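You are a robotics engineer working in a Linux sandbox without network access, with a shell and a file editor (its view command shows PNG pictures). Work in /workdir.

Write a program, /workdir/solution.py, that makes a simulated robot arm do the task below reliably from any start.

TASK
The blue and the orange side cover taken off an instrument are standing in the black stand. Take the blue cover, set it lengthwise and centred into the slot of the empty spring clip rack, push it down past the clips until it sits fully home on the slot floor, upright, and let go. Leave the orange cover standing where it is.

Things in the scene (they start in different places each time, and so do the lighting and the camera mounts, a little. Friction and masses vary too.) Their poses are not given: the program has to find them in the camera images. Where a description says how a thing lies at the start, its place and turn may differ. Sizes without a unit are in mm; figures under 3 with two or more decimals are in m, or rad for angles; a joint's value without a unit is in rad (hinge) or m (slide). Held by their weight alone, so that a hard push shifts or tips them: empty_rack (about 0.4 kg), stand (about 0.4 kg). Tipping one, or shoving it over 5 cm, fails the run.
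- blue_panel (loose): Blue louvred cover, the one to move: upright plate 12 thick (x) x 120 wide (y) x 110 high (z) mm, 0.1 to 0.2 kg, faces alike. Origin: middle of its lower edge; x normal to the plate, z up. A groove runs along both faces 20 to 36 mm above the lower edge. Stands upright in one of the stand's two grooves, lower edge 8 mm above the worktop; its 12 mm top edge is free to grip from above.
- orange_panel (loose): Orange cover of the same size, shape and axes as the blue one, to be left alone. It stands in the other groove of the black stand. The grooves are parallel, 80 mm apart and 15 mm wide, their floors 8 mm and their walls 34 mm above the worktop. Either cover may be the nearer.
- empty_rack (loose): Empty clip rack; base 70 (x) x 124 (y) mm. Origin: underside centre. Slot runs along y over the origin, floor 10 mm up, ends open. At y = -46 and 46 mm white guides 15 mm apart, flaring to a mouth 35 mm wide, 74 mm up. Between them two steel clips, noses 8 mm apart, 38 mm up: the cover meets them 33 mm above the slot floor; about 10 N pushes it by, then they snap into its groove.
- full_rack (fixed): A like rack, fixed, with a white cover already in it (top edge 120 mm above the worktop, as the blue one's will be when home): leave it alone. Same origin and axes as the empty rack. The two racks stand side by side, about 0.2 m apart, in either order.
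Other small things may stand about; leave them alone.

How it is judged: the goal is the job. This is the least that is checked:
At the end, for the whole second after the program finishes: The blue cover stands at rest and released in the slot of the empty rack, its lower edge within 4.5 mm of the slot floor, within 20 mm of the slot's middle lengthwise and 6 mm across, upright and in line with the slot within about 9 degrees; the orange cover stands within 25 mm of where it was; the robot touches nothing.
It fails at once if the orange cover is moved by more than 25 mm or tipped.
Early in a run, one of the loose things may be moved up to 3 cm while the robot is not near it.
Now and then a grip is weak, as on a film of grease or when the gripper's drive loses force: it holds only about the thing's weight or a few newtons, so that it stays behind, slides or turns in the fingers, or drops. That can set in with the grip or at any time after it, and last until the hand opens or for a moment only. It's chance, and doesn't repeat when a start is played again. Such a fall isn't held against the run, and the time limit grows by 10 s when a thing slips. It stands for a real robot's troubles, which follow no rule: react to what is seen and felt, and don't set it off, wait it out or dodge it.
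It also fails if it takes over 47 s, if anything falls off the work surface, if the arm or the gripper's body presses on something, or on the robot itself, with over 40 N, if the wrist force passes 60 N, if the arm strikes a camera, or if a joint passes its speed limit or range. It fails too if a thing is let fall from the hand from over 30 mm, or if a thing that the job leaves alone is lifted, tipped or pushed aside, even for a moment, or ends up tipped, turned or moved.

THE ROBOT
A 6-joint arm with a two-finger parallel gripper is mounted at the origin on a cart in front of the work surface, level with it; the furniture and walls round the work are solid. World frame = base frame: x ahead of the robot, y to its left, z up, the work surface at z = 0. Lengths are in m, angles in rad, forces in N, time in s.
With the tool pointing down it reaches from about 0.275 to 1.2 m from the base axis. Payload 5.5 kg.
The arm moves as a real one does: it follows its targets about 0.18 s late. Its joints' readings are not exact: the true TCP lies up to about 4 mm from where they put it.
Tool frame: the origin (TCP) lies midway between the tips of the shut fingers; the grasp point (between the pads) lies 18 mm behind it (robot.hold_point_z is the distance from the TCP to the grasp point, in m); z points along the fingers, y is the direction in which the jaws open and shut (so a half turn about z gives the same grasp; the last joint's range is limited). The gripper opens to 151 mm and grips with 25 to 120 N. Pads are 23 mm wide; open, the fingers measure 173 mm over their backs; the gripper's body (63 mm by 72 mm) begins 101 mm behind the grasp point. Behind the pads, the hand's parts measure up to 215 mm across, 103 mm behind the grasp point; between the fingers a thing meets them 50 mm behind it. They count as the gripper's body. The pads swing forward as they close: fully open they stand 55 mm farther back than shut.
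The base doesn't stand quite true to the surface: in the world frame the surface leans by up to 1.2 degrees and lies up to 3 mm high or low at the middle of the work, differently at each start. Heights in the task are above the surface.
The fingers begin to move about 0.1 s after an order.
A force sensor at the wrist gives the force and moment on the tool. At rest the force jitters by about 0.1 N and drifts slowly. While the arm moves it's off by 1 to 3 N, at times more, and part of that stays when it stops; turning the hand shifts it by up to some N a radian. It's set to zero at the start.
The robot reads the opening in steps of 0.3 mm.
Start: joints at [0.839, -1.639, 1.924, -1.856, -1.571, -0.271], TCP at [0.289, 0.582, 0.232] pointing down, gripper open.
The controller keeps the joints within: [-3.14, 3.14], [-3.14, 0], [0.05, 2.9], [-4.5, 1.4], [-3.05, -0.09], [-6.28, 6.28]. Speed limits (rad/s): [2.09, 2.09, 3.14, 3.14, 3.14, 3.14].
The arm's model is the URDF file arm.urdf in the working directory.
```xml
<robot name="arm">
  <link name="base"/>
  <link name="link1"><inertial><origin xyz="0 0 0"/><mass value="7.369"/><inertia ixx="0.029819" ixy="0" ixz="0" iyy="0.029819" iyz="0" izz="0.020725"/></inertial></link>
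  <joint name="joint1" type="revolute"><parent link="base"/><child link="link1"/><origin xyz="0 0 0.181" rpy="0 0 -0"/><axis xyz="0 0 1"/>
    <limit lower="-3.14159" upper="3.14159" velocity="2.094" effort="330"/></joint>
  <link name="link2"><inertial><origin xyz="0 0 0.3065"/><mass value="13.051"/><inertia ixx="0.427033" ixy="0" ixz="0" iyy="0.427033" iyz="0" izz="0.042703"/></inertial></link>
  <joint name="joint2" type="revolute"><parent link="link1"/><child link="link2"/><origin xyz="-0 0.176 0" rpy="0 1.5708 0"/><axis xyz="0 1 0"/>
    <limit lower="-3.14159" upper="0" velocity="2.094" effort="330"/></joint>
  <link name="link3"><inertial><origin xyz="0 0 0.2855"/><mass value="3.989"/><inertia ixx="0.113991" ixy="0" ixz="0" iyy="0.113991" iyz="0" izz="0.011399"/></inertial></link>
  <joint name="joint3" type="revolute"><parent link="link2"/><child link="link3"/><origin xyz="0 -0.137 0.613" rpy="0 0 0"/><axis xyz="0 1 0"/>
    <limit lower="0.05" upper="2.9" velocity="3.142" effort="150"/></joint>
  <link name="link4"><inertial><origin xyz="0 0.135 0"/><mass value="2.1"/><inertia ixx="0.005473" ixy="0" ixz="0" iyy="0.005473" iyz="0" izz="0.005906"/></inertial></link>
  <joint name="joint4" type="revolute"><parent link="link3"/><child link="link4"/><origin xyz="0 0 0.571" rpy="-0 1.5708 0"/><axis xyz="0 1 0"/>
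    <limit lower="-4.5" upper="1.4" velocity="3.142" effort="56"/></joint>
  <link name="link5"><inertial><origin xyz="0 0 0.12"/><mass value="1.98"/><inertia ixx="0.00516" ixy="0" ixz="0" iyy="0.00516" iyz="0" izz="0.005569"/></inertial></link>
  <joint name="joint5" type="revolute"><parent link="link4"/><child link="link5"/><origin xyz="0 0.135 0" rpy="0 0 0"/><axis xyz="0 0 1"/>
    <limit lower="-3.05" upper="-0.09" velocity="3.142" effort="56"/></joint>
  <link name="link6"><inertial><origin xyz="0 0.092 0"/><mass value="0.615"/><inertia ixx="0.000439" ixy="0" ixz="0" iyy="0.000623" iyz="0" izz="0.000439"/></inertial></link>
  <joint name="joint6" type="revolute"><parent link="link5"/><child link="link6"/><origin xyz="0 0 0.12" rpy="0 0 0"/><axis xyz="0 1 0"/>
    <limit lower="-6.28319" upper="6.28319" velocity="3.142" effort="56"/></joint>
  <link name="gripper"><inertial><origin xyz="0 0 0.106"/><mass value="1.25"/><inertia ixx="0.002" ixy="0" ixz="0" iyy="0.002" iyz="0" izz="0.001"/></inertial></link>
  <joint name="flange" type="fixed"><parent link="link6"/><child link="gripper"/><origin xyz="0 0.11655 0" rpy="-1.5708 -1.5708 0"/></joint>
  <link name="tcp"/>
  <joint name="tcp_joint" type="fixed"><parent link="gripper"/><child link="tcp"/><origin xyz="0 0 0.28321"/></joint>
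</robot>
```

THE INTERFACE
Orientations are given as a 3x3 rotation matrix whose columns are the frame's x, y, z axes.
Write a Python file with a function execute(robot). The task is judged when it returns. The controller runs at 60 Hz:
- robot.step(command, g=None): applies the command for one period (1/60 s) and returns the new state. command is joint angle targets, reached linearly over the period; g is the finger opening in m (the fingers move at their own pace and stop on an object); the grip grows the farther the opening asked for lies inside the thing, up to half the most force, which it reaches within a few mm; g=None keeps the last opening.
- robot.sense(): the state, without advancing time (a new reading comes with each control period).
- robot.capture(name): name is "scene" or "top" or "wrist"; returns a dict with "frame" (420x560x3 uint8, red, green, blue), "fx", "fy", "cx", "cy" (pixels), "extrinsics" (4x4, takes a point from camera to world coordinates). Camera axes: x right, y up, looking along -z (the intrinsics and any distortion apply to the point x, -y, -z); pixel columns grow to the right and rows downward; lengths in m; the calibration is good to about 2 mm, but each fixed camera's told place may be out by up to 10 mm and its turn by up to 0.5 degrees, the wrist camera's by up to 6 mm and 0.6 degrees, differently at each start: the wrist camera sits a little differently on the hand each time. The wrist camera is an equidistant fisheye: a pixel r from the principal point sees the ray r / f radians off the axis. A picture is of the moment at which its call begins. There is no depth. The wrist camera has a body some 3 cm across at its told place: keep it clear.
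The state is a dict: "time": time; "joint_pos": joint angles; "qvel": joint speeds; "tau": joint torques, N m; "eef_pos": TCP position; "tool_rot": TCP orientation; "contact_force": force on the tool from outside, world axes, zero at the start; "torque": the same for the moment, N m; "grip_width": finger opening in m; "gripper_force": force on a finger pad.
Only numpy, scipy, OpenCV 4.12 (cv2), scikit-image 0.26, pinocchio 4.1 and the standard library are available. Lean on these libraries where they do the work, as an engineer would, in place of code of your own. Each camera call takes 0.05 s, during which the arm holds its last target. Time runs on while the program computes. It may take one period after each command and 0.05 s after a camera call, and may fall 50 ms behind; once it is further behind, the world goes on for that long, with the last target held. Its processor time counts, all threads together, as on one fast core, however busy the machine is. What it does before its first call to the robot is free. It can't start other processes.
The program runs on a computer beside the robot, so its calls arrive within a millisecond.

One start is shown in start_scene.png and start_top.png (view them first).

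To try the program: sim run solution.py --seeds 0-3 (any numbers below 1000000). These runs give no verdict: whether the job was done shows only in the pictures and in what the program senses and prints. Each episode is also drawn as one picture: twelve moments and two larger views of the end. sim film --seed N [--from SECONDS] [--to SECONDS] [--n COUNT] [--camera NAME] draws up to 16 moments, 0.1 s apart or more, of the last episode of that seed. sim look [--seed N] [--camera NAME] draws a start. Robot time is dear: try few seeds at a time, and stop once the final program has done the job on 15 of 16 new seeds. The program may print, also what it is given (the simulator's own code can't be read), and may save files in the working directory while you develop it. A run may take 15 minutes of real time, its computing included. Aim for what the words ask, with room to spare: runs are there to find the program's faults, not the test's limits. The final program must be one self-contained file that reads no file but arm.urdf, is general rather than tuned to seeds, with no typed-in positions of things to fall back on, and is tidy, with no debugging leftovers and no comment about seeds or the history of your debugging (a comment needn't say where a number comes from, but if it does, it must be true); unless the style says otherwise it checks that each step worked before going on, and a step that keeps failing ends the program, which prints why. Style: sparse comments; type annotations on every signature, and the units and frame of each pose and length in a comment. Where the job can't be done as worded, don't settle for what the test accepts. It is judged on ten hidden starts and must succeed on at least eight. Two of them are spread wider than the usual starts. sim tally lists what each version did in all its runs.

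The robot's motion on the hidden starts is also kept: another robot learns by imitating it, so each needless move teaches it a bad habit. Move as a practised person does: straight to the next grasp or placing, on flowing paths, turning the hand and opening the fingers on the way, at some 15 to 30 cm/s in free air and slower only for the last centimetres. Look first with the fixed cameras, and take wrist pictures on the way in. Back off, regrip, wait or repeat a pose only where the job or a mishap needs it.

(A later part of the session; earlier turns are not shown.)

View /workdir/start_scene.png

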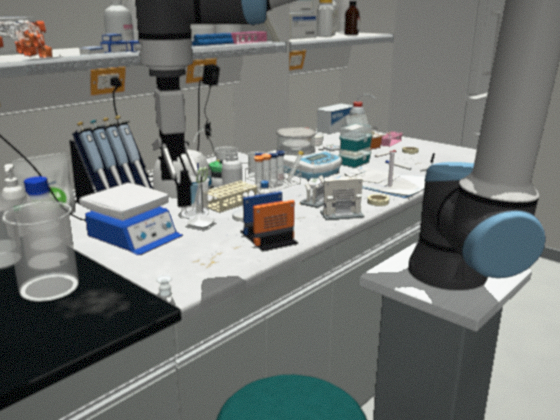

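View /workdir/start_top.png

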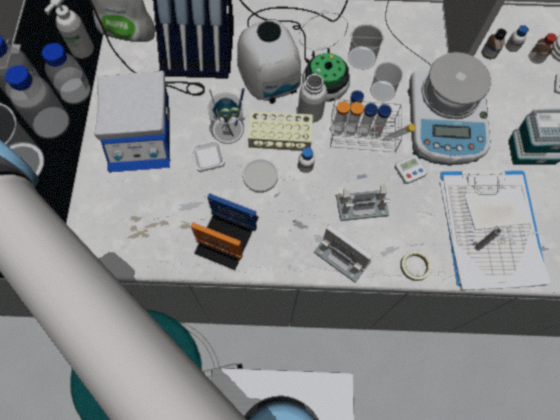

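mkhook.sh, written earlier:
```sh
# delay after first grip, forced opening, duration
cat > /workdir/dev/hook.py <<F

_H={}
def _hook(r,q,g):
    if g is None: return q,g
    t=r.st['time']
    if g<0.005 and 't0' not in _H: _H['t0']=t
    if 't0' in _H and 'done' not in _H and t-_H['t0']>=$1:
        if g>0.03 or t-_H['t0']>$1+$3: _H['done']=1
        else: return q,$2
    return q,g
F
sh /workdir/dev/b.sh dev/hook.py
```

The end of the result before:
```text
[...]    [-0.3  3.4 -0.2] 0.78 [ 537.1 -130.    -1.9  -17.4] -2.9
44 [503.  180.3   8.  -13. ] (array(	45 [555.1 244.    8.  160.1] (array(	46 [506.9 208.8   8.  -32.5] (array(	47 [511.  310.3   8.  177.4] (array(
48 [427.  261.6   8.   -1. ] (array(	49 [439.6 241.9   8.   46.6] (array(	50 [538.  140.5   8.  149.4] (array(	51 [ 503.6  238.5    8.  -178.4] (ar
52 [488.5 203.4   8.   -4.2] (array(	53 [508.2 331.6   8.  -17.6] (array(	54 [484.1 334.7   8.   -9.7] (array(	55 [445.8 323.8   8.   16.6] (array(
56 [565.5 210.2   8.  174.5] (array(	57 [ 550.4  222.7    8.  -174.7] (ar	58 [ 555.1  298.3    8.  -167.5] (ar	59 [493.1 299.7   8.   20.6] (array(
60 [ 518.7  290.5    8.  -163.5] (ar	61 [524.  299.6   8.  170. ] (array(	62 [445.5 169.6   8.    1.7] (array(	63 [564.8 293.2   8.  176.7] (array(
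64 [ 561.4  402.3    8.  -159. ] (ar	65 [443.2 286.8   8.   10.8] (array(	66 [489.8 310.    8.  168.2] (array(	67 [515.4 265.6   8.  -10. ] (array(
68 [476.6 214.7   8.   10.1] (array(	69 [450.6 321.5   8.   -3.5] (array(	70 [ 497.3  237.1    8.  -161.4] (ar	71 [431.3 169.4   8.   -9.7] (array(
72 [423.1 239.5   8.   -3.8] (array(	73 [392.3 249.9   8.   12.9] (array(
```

```bash
cd /workdir; F='grep -v held'; sh dev/mkhook.sh 0.95 0.016 0.4; sim run dev/try.py --seeds 10 | $F; sh dev/mkhook.sh 2.0 0.016 0.4; sim run dev/try.py --seeds 11 | $F;  sh dev/mkhook.sh 4.3 0.0122 99; sim run dev/try.py --seeds 12
```

View /workdir/dev/m.png

```text
seed 10: ran (19.9 s)
  peaks (forces smoothed over 0.04 s; joint_speed as a share of its limit): {'wrist_N': 56.61, 'joint_speed': 0.5}
  printed:
      [0.13] calibrate_wrist [ 3.9  1.   2.7  0.  -0.2 -0. ]
      [0.28] find_covers [523.7 115.3   8.    0.    0.  144.1]
      [1.37] find_racks [array([ 622.5, -230.2,    0. ,    0. ,   -0. ,  -14.7]), array([ 428.5, -112.3,    0. ,    0. ,   -0. ,  -31.7])]
      [2.70] sight_cover [519.  111.8   5.2  -0.    0.  -34.1]
      [3.13] sight_cover [518.6 112.5   6.5  -0.    0.  -34.3]
    5.4 s: the cover has left the hand
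      [7.35] search_cover (array([505.2,  89.8,  26.1, -65.9,  19.3, 131.7]), array([-0.797, -0.018,  0.604]), 0.89)
      grip 0.12 [-20.1   0.   61.  160.1   0.  -82.3] tool z [-0.012  0.031 -0.999] place [ 0.787 -0.207 -0.582]
      [9.25] sight_cover [505.2  92.3  27.2 -15.5 -52.  -32.4]
      [9.67] sight_cover [505.3  92.5  27.2 -15.4 -51.8 -32.5]
      [16.73] sight_rack [ 631.8 -250.9   -3.     0.    -0.   -14. ]
      [17.25] sight_rack [ 632.  -251.1   -3.8    0.    -0.   -14.1]
    18.6 s: the cover is caught 32 mm above the slot floor
    18.6 s: met 53 N of resistance
    stopped: met 59 N of resistance
    data/run_2237656.pkl
seed 10 drawn, picture: /workdir/pics/film_15_10.png
1 run
seed 11: ran (11.22 s)
  peaks (forces smoothed over 0.04 s; joint_speed as a share of its limit): {'wrist_N': 65.79, 'joint_speed': 0.34}
  printed:
      [0.13] calibrate_wrist [-1.8  2.2  1.6  0.1  0.1  0.2]
      [0.33] find_covers [406.2 186.7   8.    0.   -0.  -21.9]
      [1.40] find_racks [array([ 397.5, -287.7,    0. ,    0. ,    0. ,    7.1]), array([507.5, -83.6,   0. ,   0. ,   0. ,  18.2])]
      [2.35] sight_cover [417.5 183.3  -2.3  -0.    0.  -19.2]
      [2.78] sight_cover [416.2 184.6  -6.5  -0.    0.  -19.8]
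    6.1 s: the cover has left the hand
      [7.85] search_cover (array([ 380.4, -146.6,    5.3,    0.5,   88.1,   -0.8]), array([-0.999, -0.004,  0.034]), 0.81)
      grip 0.12 [-23.7   0.   64.5 153.5   0.  -94.1] tool z [-0.423  0.003 -0.906] place [ 0.884  0.11  -0.454]
      [10.72] sight_cover [ 378.5 -142.2    7.   127.8   -1.   125.7]
    11.2 s: met 22 N of resistance
    11.2 s: met 49 N of resistance
    stopped: met 69 N of resistance
    data/run_2238075.pkl
seed 11 drawn, picture: /workdir/pics/film_16_11.png
1 run
seed 12: ran (18.47 s)
  peaks (forces smoothed over 0.04 s; joint_speed as a share of its limit): {'wrist_N': 17.47, 'joint_speed': 0.29}
  printed:
      [0.13] calibrate_wrist [ 1.  -2.  -4.5 -0.   0.   0.1]
      [0.25] find_covers [559.  179.1   8.    0.    0.  173.2]
      [1.12] find_racks [array([ 431.3, -177.5,    0. ,    0. ,   -0. ,   -1.3]), array([ 657.3, -120.3,    0. ,    0. ,    0. ,   14.7])]
      [2.53] sight_cover [557.1 172.1   2.1  -0.    0.   -4.7]
      [2.97] sight_cover [556.7 172.1   0.3  -0.    0.   -4.8]
      [4.13] held [ 0.  -0.3  0.3 -0.3  0.   0. ] 0.89 61 | lat [0.6 1.3]
      [4.67] held [-0.   0.   0.4 -0.  -0.   0. ] 0.89 60 | lat [0.6 1.3]
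      [5.25] held [-0.   0.6 -2.3  0.5  0.   0. ] 0.89 60 | lat [0.6 1.3]
      [5.83] held [-0.  -0.  -1.7  0.2  0.   0. ] 0.89 60 | lat [0.6 1.3]
      [6.82] sight_rack [ 416.8 -173.9   -1.9    0.    -0.    -1.1]
      [6.83] held [ 0.  -0.4 -1.6 -0.1  0.   0. ] 0.89 60 | lat [0.6 1.3]
      [7.30] sight_rack [ 416.8 -173.4   -1.     0.    -0.    -1.2]
      [7.32] held [ 0.  -0.1 -1.9  0.1  0.  -0. ] 0.88 60 | lat [0.6 1.3]
      [8.00] held [ 0.   0.2 -1.4  0.3  0.  -0. ] 0.89 60 | lat [0.6 1.3]
      [8.28] held [ -0.   -1.3 -11.4  -0.9   0.    0. ] 0.87 2 | lat [0.6 1.3]
      [8.30] held [-0. -0. -0. -0. -0.  0.] 0.87 2 | lat [-0.7  1.3]
    8.3 s: the cover slides in the fingers
      [8.57] held [0.  0.1 1.3 0.4 0.  0. ] 0.88 2 | lat [-0.7  1.3]
      [8.57] let go at [ 0.3 -1.4 20.4 -0.9 -0.   0. ]
      [9.62] held [-0.   0.2  0.6  0.2 -0.  -0. ] 0.89 61 | lat [-1.1  2. ]
      [9.88] held [-0.  -0.1  0.1 -0.   0.   0. ] 0.88 61 | lat [-1.1  2. ]
      [10.15] held [ 0.   0.1 -0.8 -0.  -0.  -0. ] 0.88 61 | lat [-1.1  2. ]
      [10.43] held [-0.   0.1  0.  -0.1  0.   0. ] 0.88 12 | lat [-1.1  2. ]
      [10.70] held [ 0.   0.1  4.7 -0.1 -0.   0. ] 0.89 65 | lat [-1.1  2. ]
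      [10.98] held [-0.  -0.   4.3 -0.1  0.   0. ] 0.89 65 | lat [-1.1  2. ]
      [11.25] held [-0.   0.   4.  -0.2 -0.  -0. ] 0.89 64 | lat [-1.1  2. ]
      [11.53] held [ 0.   0.   4.2 -0.1  0.  -0. ] 0.9 64 | lat [-1.1  2. ]
      [11.80] held [ 0.   0.   4.5 -0.2  0.   0. ] 0.91 64 | lat [-1.1  2. ]
      [12.07] held [-0.  -0.   4.4 -0.2  0.  -0. ] 0.9 65 | lat [-1.1  2. ]
    12.1 s: the cover does not meet the slot floor
      [12.33] held [ 0.  -0.   4.7 -0.2  0.  -0. ] 0.9 65 | lat [-1.1  2. ]
      [12.33] let go at [ -0.1   0.1 -14.    0.    0.    0. ]
      [13.23] held [-0.  -0.1  0.6 -0.1  0.   0. ] 0.69 60 | lat [0.2 2.9]
      [13.50] held [-0.   0.  -0.1 -0.  -0.  -0. ] 0.75 60 | lat [0.2 2.9]
      [13.78] held [-0. -0. -1. -0.  0.  0.] 0.87 60 | lat [0.2 2.9]
    13.8 s: the cover does not meet the slot floor
      [14.03] held [ 0.  -0.  -1.1 -0.  -0.   0. ] 0.83 59 | lat [0.2 2.9]
      [14.03] let go at [  1.3  -0.6 -13.1  -0.1  -0.1   0. ]
      [14.93] held [-0.  -0.1  0.6 -0.1  0.   0. ] 0.73 61 | lat [-0.1  2.8]
      [15.22] held [-0.   0.1 -0.3  0.   0.  -0. ] 0.78 60 | lat [-0.1  2.8]
      [15.48] held [-0.   0.  -1.8  0.1  0.  -0. ] 0.9 62 | lat [-0.1  2.8]
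      [15.68] held [-0.   0.  -2.2  0.1 -0.  -0. ] 0.9 62 | lat [-0.1  2.8]
      [15.68] let go at [  1.9  -1.  -12.5  -0.1  -0.2   0. ]
      [16.85] sight_cover [ 417.6 -173.9    2.1    0.5   -1.5   -1.1]
      [16.98] sight_rack [ 415.3 -173.5   -1.7    0.    -0.    -1.5]
    17.2 s: the cover is home (2.3 mm across, -0.3 mm along, -6.2 mm up, as seen)
    data/run_2238668.pkl
seed 12 drawn, picture: /workdir/pics/film_17_12.png
1 run
```

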